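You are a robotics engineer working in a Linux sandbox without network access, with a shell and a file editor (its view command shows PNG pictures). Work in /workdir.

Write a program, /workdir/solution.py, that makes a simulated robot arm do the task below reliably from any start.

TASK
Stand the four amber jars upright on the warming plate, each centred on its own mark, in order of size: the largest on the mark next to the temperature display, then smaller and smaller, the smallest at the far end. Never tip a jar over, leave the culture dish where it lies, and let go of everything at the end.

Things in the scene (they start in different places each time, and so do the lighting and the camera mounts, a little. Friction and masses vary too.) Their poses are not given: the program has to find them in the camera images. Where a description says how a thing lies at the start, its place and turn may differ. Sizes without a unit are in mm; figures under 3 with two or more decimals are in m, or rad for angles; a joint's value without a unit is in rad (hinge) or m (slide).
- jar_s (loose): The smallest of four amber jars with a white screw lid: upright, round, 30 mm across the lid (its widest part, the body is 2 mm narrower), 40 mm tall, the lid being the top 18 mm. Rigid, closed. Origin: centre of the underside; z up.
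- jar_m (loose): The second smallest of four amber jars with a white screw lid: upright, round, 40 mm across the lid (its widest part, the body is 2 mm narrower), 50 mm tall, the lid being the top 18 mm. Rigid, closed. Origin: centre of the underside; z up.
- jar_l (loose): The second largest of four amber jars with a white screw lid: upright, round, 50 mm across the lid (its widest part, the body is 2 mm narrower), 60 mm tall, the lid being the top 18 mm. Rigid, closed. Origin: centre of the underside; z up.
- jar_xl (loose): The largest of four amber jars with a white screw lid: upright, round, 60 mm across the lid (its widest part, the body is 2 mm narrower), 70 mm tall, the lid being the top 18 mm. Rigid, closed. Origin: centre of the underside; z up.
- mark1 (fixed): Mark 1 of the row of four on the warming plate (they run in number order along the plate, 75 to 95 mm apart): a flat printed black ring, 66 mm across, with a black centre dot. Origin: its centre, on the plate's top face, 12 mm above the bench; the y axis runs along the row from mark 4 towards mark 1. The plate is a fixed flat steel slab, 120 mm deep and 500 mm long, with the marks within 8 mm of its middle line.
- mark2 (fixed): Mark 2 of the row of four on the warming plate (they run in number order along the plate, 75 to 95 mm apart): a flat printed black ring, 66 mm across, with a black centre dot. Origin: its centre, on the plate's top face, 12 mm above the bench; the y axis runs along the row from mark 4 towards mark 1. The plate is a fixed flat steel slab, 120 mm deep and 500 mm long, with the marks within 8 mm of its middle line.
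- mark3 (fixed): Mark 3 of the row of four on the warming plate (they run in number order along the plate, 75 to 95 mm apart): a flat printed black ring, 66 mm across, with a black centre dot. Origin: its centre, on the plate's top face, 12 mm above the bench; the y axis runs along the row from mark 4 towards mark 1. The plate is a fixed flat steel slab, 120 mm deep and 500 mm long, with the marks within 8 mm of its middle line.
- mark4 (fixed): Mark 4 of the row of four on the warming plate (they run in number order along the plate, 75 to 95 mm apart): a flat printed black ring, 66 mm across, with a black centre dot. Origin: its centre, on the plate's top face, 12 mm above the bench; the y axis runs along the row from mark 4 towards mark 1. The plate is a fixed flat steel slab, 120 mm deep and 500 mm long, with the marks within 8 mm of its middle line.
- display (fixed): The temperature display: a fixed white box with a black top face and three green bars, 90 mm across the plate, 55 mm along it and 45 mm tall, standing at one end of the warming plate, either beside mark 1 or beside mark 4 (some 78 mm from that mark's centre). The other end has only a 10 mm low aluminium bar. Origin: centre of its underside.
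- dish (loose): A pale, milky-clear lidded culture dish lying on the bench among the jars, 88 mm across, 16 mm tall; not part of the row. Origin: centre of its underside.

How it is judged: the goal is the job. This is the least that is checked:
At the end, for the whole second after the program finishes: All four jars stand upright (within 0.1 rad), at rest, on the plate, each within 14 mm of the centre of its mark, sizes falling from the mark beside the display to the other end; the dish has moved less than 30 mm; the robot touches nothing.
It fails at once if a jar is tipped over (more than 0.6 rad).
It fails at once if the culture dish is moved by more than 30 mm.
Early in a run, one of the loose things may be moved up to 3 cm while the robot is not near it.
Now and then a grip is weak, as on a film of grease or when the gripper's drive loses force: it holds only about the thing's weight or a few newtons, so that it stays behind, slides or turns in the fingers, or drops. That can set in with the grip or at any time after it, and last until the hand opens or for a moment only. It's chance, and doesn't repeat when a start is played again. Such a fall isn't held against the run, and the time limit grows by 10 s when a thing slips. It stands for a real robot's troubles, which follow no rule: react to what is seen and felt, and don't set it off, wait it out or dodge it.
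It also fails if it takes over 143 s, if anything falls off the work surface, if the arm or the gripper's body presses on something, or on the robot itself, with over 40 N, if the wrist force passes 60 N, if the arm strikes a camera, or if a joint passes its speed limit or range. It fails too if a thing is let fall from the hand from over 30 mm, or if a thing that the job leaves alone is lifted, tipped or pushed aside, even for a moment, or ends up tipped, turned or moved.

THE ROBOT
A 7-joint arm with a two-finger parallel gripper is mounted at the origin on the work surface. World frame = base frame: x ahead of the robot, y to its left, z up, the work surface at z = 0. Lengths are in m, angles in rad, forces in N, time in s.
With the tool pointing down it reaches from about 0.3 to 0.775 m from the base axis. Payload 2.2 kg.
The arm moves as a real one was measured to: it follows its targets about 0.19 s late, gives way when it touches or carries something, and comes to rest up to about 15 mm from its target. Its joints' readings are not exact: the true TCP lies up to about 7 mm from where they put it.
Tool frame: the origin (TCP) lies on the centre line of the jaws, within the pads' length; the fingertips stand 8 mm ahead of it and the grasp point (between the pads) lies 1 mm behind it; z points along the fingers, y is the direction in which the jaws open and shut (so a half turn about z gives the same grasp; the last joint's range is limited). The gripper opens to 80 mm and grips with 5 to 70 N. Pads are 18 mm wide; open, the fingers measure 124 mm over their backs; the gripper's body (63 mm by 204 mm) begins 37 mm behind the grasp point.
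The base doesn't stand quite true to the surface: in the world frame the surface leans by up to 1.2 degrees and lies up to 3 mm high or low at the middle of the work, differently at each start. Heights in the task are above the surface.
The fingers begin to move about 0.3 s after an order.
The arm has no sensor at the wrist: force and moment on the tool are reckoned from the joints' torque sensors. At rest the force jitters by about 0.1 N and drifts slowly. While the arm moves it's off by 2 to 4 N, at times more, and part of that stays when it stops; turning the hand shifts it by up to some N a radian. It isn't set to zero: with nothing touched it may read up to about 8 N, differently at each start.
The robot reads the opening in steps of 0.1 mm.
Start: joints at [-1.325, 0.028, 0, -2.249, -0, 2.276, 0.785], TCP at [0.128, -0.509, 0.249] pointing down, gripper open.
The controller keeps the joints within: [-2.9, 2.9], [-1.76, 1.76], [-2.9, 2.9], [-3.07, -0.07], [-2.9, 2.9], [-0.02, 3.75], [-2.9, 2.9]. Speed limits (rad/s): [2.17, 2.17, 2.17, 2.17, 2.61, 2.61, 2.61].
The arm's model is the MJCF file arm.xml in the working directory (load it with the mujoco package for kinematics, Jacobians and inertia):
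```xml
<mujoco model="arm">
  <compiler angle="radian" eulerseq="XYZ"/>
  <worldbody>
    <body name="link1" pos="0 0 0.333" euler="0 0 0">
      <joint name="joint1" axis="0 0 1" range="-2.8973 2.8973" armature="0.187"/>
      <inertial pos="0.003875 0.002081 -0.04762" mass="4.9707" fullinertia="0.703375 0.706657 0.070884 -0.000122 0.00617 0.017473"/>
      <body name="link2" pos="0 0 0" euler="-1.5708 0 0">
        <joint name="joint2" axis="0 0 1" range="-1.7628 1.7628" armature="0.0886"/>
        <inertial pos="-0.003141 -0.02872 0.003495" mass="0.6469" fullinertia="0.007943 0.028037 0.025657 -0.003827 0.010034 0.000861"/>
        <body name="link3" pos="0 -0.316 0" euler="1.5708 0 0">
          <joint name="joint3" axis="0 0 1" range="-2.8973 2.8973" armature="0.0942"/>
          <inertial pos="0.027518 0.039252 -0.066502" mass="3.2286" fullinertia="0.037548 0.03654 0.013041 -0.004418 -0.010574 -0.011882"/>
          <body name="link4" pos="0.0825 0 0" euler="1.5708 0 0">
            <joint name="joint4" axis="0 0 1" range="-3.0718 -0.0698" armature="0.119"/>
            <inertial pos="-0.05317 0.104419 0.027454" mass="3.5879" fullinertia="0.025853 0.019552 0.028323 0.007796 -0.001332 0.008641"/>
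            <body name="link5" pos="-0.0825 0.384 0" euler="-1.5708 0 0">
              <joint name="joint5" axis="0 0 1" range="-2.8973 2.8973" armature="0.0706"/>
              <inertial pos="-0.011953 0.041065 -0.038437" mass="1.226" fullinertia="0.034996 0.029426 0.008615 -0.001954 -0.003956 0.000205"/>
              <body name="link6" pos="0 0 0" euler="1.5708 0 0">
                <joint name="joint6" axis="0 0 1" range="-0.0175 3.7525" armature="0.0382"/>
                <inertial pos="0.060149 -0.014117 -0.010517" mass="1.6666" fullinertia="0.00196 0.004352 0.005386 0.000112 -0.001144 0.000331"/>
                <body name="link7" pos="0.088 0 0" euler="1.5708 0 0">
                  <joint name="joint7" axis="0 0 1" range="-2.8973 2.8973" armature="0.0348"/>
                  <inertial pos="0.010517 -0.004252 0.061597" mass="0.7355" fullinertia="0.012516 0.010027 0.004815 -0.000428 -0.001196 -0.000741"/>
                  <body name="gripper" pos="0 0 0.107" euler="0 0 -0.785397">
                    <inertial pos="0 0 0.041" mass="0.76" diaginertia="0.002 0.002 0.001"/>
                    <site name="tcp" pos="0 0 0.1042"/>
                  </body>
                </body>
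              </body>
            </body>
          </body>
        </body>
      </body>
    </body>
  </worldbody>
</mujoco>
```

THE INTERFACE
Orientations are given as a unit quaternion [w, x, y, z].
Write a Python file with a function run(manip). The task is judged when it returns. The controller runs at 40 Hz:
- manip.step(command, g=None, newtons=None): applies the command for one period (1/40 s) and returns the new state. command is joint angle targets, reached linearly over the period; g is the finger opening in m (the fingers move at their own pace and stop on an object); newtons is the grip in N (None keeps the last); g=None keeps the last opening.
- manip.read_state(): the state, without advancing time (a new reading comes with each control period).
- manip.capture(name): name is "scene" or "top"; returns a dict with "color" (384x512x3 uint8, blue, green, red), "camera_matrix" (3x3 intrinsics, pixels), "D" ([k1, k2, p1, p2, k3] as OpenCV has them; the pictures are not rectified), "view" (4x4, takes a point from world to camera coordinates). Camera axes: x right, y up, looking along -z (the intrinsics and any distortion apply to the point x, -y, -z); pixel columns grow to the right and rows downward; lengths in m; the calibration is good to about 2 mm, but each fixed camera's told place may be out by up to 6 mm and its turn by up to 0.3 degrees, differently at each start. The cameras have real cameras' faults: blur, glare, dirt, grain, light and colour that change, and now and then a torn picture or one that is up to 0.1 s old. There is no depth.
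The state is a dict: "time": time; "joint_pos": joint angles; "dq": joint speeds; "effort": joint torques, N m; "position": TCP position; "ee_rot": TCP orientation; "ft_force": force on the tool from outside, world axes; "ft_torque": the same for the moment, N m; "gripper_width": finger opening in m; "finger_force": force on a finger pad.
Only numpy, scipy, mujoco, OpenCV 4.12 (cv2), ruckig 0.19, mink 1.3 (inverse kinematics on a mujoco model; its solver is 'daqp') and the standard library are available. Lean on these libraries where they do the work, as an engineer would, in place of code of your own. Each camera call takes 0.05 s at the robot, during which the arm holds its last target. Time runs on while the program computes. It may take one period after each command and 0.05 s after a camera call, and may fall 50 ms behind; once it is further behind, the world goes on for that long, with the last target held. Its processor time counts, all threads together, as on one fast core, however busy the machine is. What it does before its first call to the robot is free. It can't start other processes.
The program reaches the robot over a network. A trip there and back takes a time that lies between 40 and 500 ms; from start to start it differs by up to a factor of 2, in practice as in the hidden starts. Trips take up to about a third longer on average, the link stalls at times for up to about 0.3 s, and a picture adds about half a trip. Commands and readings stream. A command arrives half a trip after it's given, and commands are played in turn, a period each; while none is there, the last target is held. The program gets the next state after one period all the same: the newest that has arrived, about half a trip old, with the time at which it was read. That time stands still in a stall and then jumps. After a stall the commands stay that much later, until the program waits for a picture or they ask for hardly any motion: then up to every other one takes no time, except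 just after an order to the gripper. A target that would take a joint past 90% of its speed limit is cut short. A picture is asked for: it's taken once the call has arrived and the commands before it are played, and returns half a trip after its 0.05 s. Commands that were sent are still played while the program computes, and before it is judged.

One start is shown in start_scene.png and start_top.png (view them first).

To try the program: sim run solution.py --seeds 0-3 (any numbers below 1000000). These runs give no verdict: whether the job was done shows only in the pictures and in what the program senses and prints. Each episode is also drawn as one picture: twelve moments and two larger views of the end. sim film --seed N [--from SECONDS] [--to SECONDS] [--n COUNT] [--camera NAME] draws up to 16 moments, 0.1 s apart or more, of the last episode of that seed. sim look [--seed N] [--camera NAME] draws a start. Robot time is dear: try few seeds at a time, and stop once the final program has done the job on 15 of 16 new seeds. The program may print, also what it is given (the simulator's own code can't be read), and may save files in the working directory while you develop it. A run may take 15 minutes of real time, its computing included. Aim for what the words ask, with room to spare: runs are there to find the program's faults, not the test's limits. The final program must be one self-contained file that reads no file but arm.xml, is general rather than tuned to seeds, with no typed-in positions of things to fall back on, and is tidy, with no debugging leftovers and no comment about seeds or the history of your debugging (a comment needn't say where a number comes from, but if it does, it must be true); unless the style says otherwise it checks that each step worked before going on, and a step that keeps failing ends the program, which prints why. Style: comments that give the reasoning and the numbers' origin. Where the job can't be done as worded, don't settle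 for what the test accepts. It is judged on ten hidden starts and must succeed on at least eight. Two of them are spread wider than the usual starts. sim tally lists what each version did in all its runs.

```bash
cd /workdir; ls -la; sim --help; nproc; python -c "import cv2,mujoco,sys;print(cv2.__version__,mujoco.__version__,sys.version)"
```

View /workdir/start_scene.png

View /workdir/start_top.png

```text
total 500
drwxr-xr-x  3 agent agent   4096 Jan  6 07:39 .
drwxr-xr-x 23 root  root    4096 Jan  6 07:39 ..
-rw-r--r--  1 agent agent   2543 Jan  1  1970 arm.xml
drwxr-xr-x  2 agent agent   4096 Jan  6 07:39 pics
-rw-r--r--  1 agent agent 321529 Jan  1  1970 start_scene.png
-rw-r--r--  1 agent agent 169766 Jan  1  1970 start_top.png
usage: sim [-h] {run,look,film,tally} ...

positional arguments:
  {run,look,film,tally}

options:
  -h, --help            show this help message and exit
4
4.12.0 3.10.0 3.13.15 (main, Aug  5 2026, 12:25:43) [GCC 15.3.0]
```

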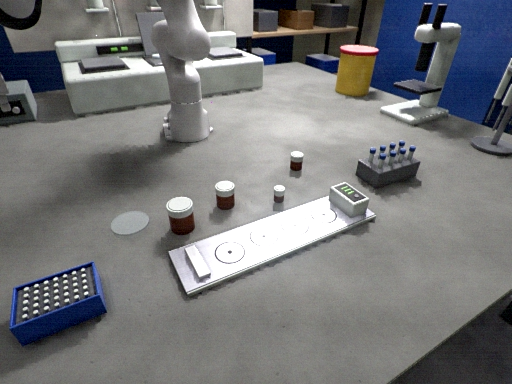

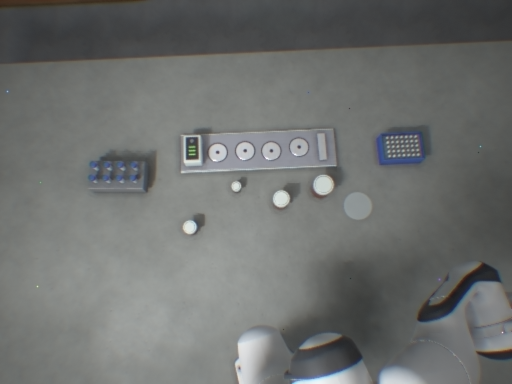

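```bash
cd /workdir; for c in run look film tally; do sim $c --help; done; ls pics; sim look --seed 1; sim look --seed 2 --camera top; ls pics
```

```text
usage: sim run [-h] [--seeds SEEDS] [--film] program

positional arguments:
  program

options:
  -h, --help     show this help message and exit
  --seeds SEEDS
  --film
usage: sim look [-h] [--seed SEED] [--camera CAMERA]

options:
  -h, --help       show this help message and exit
  --seed SEED
  --camera CAMERA
usage: sim film [-h] [--seed SEED] [--from START] [--to STOP] [--n N]
                [--camera CAMERA]

options:
  -h, --help       show this help message and exit
  --seed SEED
  --from START
  --to STOP
  --n N
  --camera CAMERA
usage: sim tally [-h] [program]

positional arguments:
  program

options:
  -h, --help  show this help message and exit
picture: /workdir/pics/look_1.png
picture: /workdir/pics/look_2.png
look_1.png
look_2.png
```

```bash
cd /workdir; mkdir -p data; cat > grab.py <<'E'
import pickle, time, os, numpy as np
def run(manip):
    s=manip.read_state()
    d={'state':s,'top':[],'scene':[]}
    for i in range(4):
        for c in ('top','scene'):
            d[c].append(manip.capture(c))
            s=manip.step(s['joint_pos']) if False else manip.read_state()
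    print(s)
    for c in ('top','scene'):
        x=d[c][0]; print(c,x['camera_matrix'],x['D'],np.linalg.inv(x['view']),list(x))
    n=len([f for f in os.listdir('/workdir/data') if f.startswith('g')])
    pickle.dump(d,open(f'/workdir/data/g{n:02d}.pkl','wb'))
E
time sim run grab.py --seeds 0; ls data pics
```

View /workdir/pics/look_1.png

```text
seed 0: ran (2.28 s)
  peaks (forces smoothed over 0.04 s; joint_speed as a share of its limit): {'wrist_N': 0.05, 'joint_speed': 0.0}
  printed:
    {'time': 0.9583, 'joint_pos': array([-1.32505778e+00,  2.90387524e-02,  9.72280527e-05, -2.25038878e+00,
           -2.31202367e-06,  2.27608925e+00,  7.85398032e-01]), 'dq': array([-1.07874356e-03, -2.88994325e-03, -1.58338716e-03,  1.73802182e-03,
            1.58480502e-03,  1.26172891e-03,  6.13508612e-05]), 'effort': array([ -1.99082729, -32.36243791,  -1.99718323,  24.61544404,
             0.25420865,   3.44944251,   0.18780555]), 'position': array([ 0.12756777, -0.50841873,  0.2477119 ]), 'ee_rot': array([-0.00102707,  0.78846814, -0.61507333, -0.00131574]), 'ft_force': array([ 2.78004026,  2.9624266 , -4.97529984]), 'ft_torque': array([ 0.47819416, -0.236999  ,  0.13606972]), 'finger_force': 0.0, 'gripper_width': 0.080496}
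    top [[428.856   0.    255.5  ]
     [  0.    428.856 191.5  ]
     [  0.      0.      1.   ]] [0. 0. 0. 0. 0.] [[-0.02210733  0.97386144 -0.22606449  0.21335682]
     [-0.99966612 -0.02455807 -0.00803402 -0.00396969]
     [-0.01337573  0.2258114   0.97407921  1.3009793 ]
     [ 0.          0.          0.          1.        ]] ['color', 'camera_matrix', 'D', 'view']
    scene [[312.04    0.    257.044]
     [  0.    311.728 192.276]
     [  0.      0.      1.   ]] [-5.334e-02  6.130e-02  9.000e-05  2.300e-04 -2.032e-02] [[ 0.53129486 -0.49998513  0.68391566  1.05970832]
     [ 0.84709341  0.30152252 -0.43762647 -0.34164603]
     [ 0.01259075  0.81184915  0.58373148  0.52205766]
     [ 0.          0.          0.          1.        ]] ['color', 'camera_matrix', 'D', 'view']
1 run
data:
g00.pkl

pics:
look_1.png
look_2.png

real	0m3.629s
user	0m0.029s
sys	0m0.011s
```

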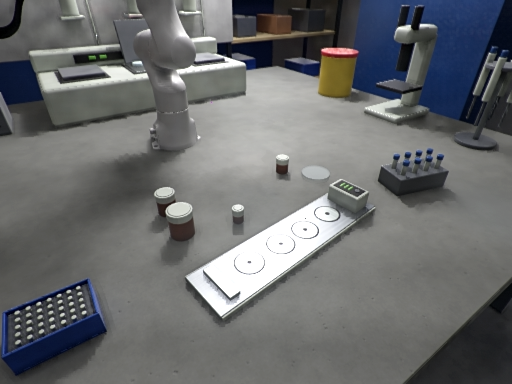

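```bash
cd /workdir; sed -i '/print/d;/x=d\[c\]/d' grab.py; python - <<'E'
s=open('/workdir/grab.py').read()
s=s.replace("    for c in ('top','scene'):\n    n=len([f for f in os.listdir('/workdir/data') if f.startswith('g')])","    n=time.time_ns()")
open('/workdir/grab.py','w').write(s); print(s)
E
for i in $(seq 1 15); do sim run grab.py --seeds $i >/dev/null; mv data/g1????????*.pkl data/g$(printf %02d $i).pkl; done; ls data
cat > mont.py <<'E'
import pickle,cv2,numpy as np
for c in('top','scene'):
    ims=[pickle.load(open(f'data/g{i:02d}.pkl','rb'))[c][0]['color'] for i in range(16)]
    cv2.imwrite(f'pics/m_{c}.png',np.vstack([np.hstack(ims[i:i+4]) for i in range(0,16,4)]))
E
python mont.py
```

View /workdir/pics/m_top.png

View /workdir/pics/m_scene.png

```text
import pickle, time, os, numpy as np
def run(manip):
    s=manip.read_state()
    d={'state':s,'top':[],'scene':[]}
    for i in range(4):
        for c in ('top','scene'):
            d[c].append(manip.capture(c))
            s=manip.step(s['joint_pos']) if False else manip.read_state()
    n=time.time_ns()
    pickle.dump(d,open(f'/workdir/data/g{n:02d}.pkl','wb'))

g00.pkl
g01.pkl
g02.pkl
g03.pkl
g04.pkl
g05.pkl
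g06.pkl
g07.pkl
g08.pkl
g09.pkl
g10.pkl
g11.pkl
g12.pkl
g13.pkl
g14.pkl
g15.pkl
```

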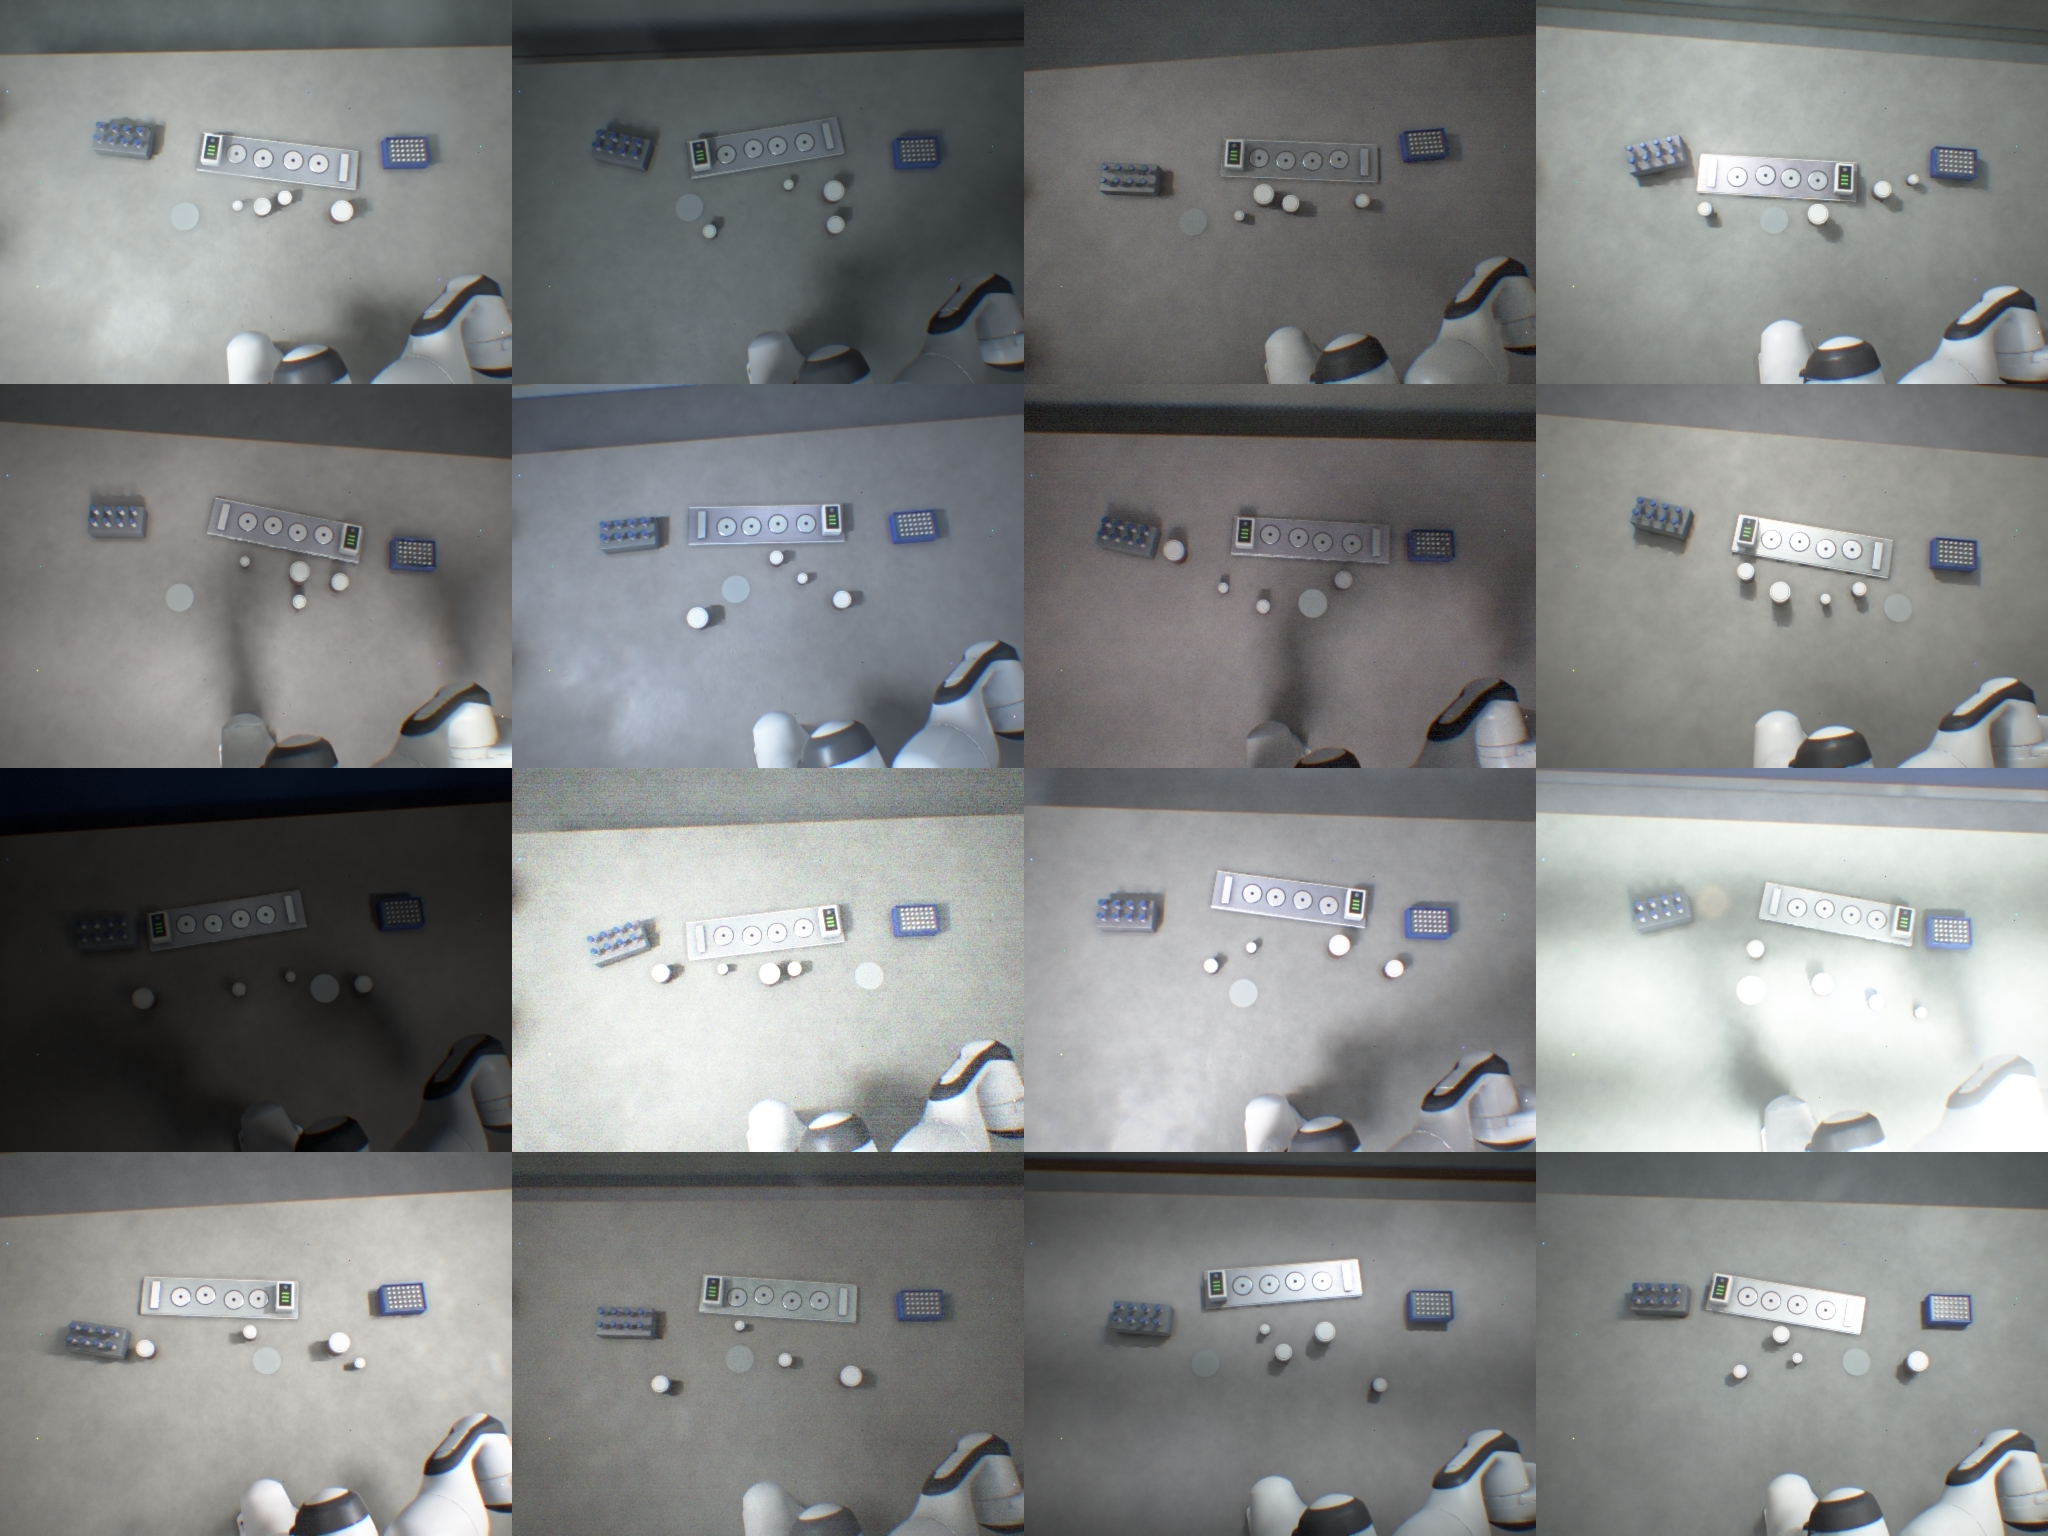

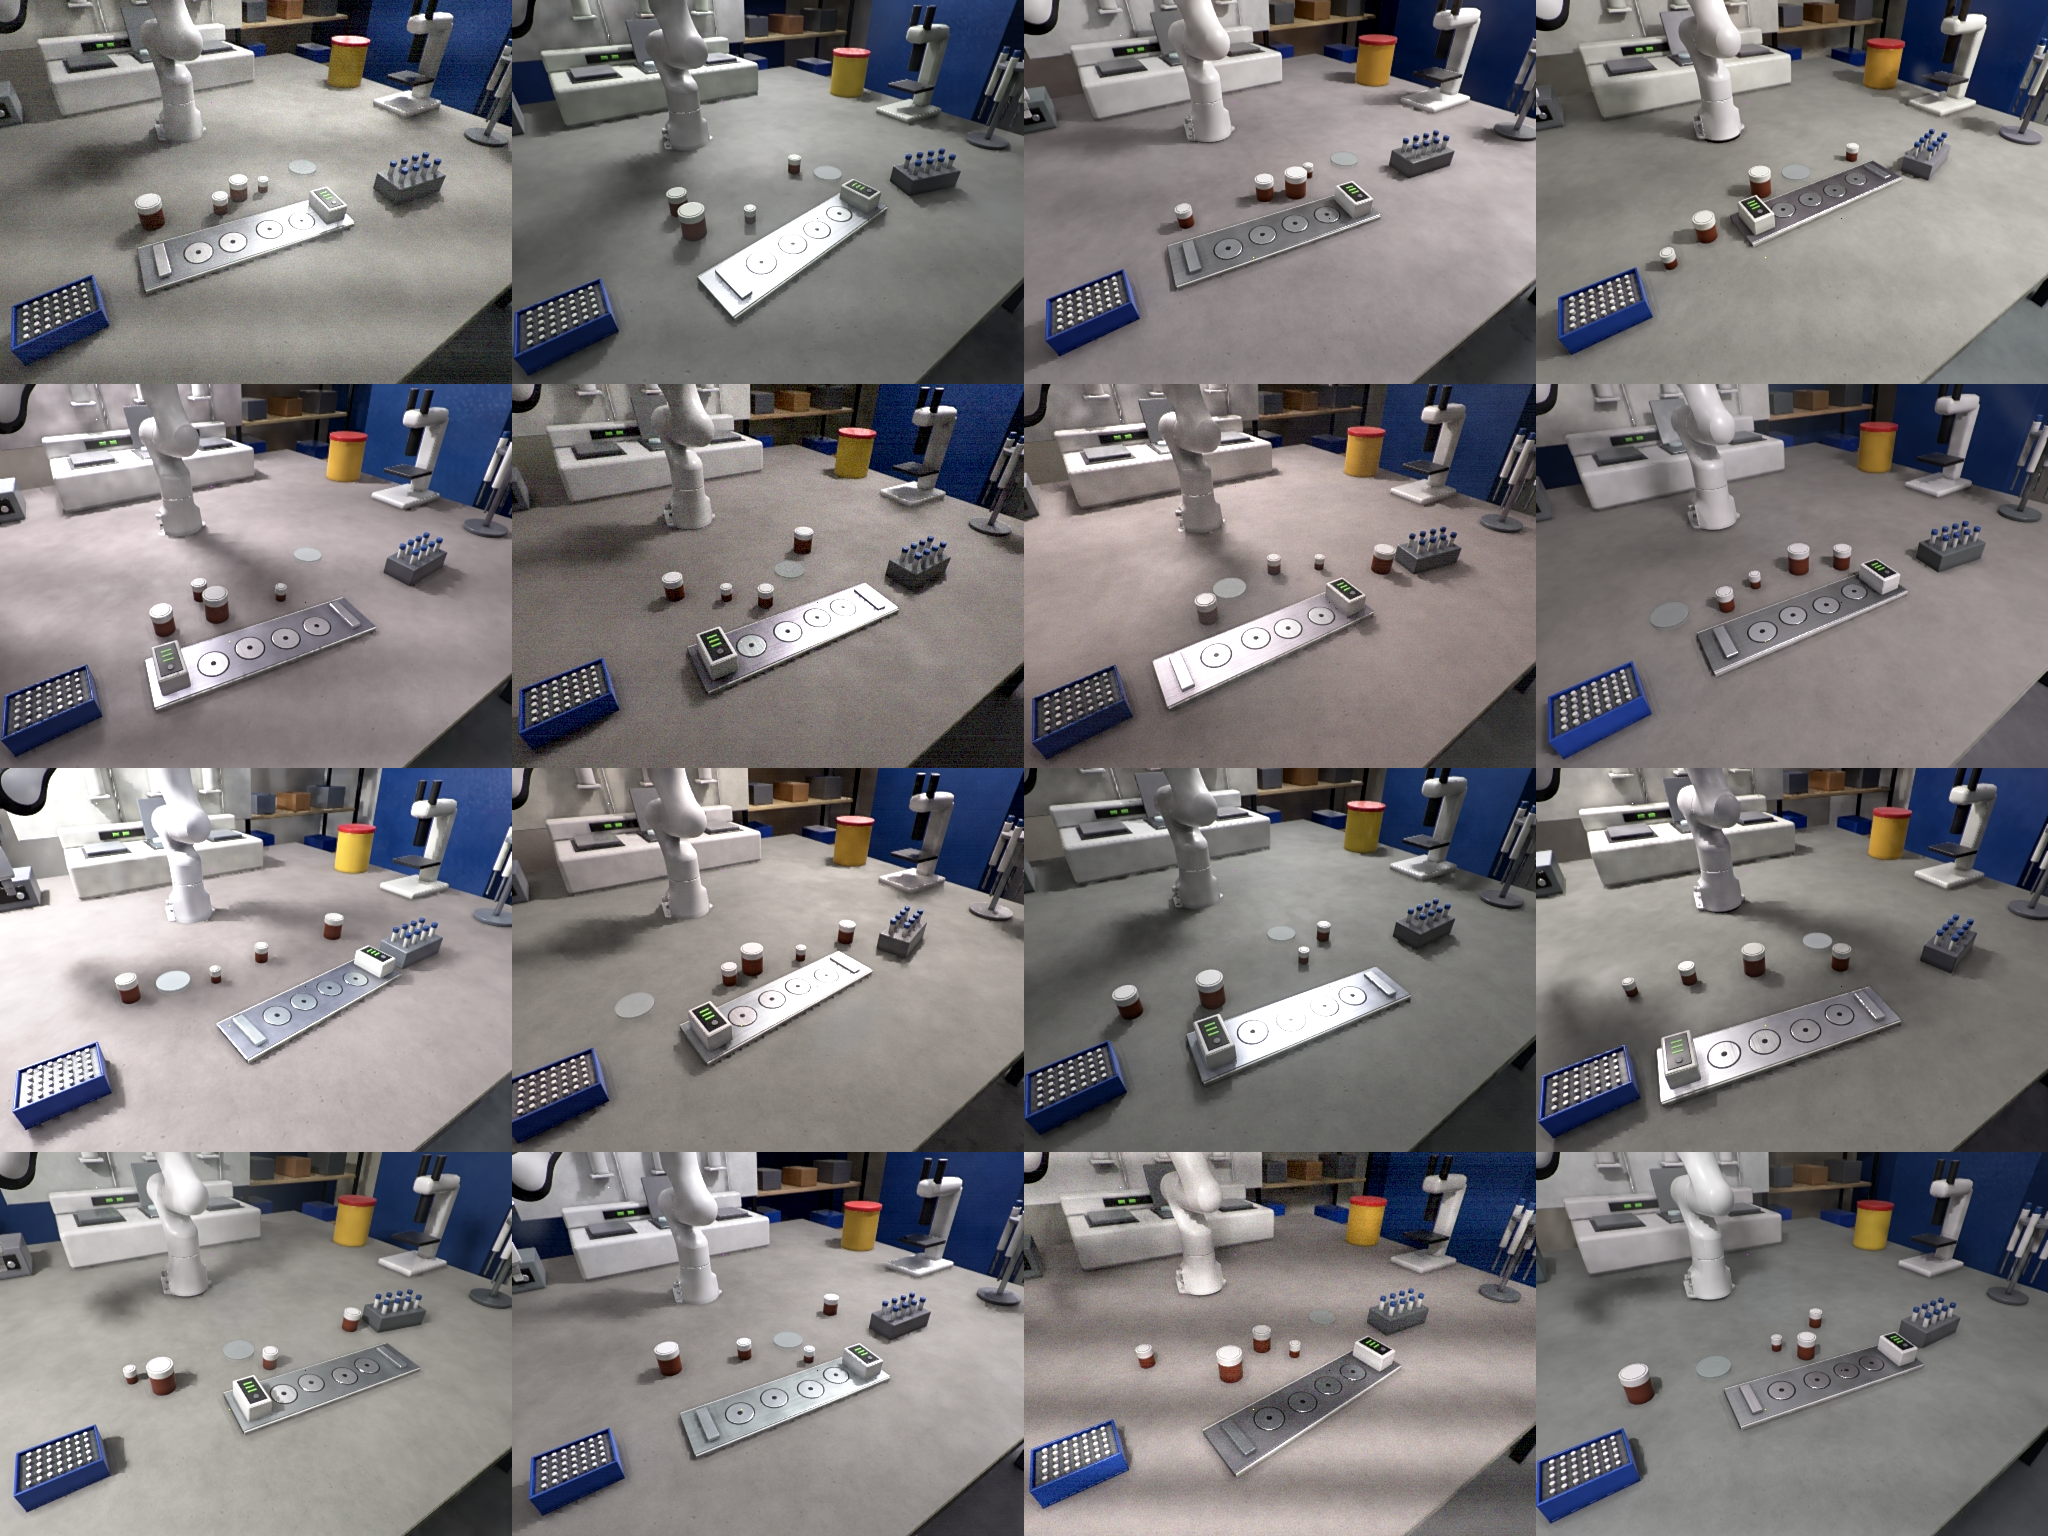

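```bash
cd /workdir; cat > z.py <<'E'
import pickle,cv2,numpy as np
rows=[]
for i in (11,8,9,6):
    d=pickle.load(open(f'data/g{i:02d}.pkl','rb'))
    print(i,d['state']['time'],[round(x['color'].mean()) for x in d['top']],[round(x['color'].mean()) for x in d['scene']])
    rows.append(np.hstack([cv2.resize(x,None,fx=2.7,fy=2.7,interpolation=cv2.INTER_CUBIC) for x in (d['top'][3]['color'][100:270,80:450],np.mean([x['color'] for x in d['top']],0).astype('u1')[100:270,80:450])]))
cv2.imwrite('pics/z.png',np.vstack(rows))
for i in range(16):
    d=pickle.load(open(f'data/g{i:02d}.pkl','rb'))
    print(i,round(d['state']['time'],2),np.linalg.inv(d['top'][0]['view'])[:3,3].round(3),np.linalg.inv(d['scene'][0]['view'])[:3,3].round(3),d['top'][0]['camera_matrix'][0,0],d['state']['position'].round(4))
rows=[]
for i in (11,2,12,6):
    d=pickle.load(open(f'data/g{i:02d}.pkl','rb'))
    rows.append(cv2.resize(d['scene'][0]['color'][130:340,80:450],None,fx=2.7,fy=2.7,interpolation=cv2.INTER_CUBIC))
cv2.imwrite('pics/z2.png',np.vstack([np.hstack(rows[:2]),np.hstack(rows[2:])]))
E
python z.py
```

View /workdir/pics/z.png

View /workdir/pics/z2.png

```text
11 0.0 [212, 215, 203, 213] [111, 112, 112, 112]
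8 0.0 [31, 31, 31, 30] [168, 169, 169, 169]
9 0.0 [197, 197, 197, 197] [125, 125, 125, 123]
6 0.0 [97, 97, 96, 97] [123, 124, 124, 123]
0 0.0 [ 0.213 -0.004  1.301] [ 1.06  -0.342  0.522] 428.85600000000005 [ 0.1276 -0.5084  0.2477]
1 0.0 [0.217 0.023 1.324] [ 1.07  -0.357  0.476] 428.85600000000005 [ 0.1275 -0.5084  0.2477]
2 0.0 [0.202 0.02  1.323] [ 1.077 -0.337  0.506] 428.85600000000005 [ 0.1276 -0.5084  0.2477]
3 0.0 [0.194 0.014 1.318] [ 1.068 -0.348  0.518] 428.85600000000005 [ 0.1276 -0.5084  0.2477]
4 0.0 [0.212 0.013 1.329] [ 1.082 -0.318  0.508] 428.85600000000005 [ 0.1275 -0.5084  0.2477]
5 0.0 [0.206 0.01  1.31 ] [ 1.066 -0.357  0.502] 428.85600000000005 [ 0.1276 -0.5084  0.2477]
6 0.0 [0.251 0.002 1.319] [ 1.069 -0.343  0.509] 428.85600000000005 [ 0.1275 -0.5084  0.2477]
7 0.0 [ 0.18  -0.009  1.302] [ 1.049 -0.361  0.485] 428.85600000000005 [ 0.1276 -0.5084  0.2477]
8 0.0 [0.237 0.032 1.317] [ 1.096 -0.336  0.48 ] 428.85600000000005 [ 0.1275 -0.5084  0.2477]
9 0.0 [0.224 0.03  1.327] [ 1.074 -0.325  0.49 ] 428.85600000000005 [ 0.1276 -0.5084  0.2477]
10 0.0 [2.500e-01 1.000e-03 1.335e+00] [ 1.07  -0.335  0.499] 428.85600000000005 [ 0.1275 -0.5084  0.2477]
11 0.0 [0.192 0.022 1.325] [ 1.05  -0.316  0.512] 428.85600000000005 [ 0.1276 -0.5084  0.2477]
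12 0.0 [0.198 0.04  1.31 ] [ 1.059 -0.325  0.531] 428.85600000000005 [ 0.1276 -0.5084  0.2477]
13 0.0 [0.245 0.011 1.329] [ 1.09  -0.337  0.504] 428.85600000000005 [ 0.1275 -0.5084  0.2477]
14 0.0 [0.214 0.03  1.314] [ 1.074 -0.342  0.511] 428.85600000000005 [ 0.1276 -0.5084  0.2477]
15 0.0 [0.198 0.005 1.321] [ 1.06  -0.368  0.489] 428.85600000000005 [ 0.1276 -0.5084  0.2477]
```

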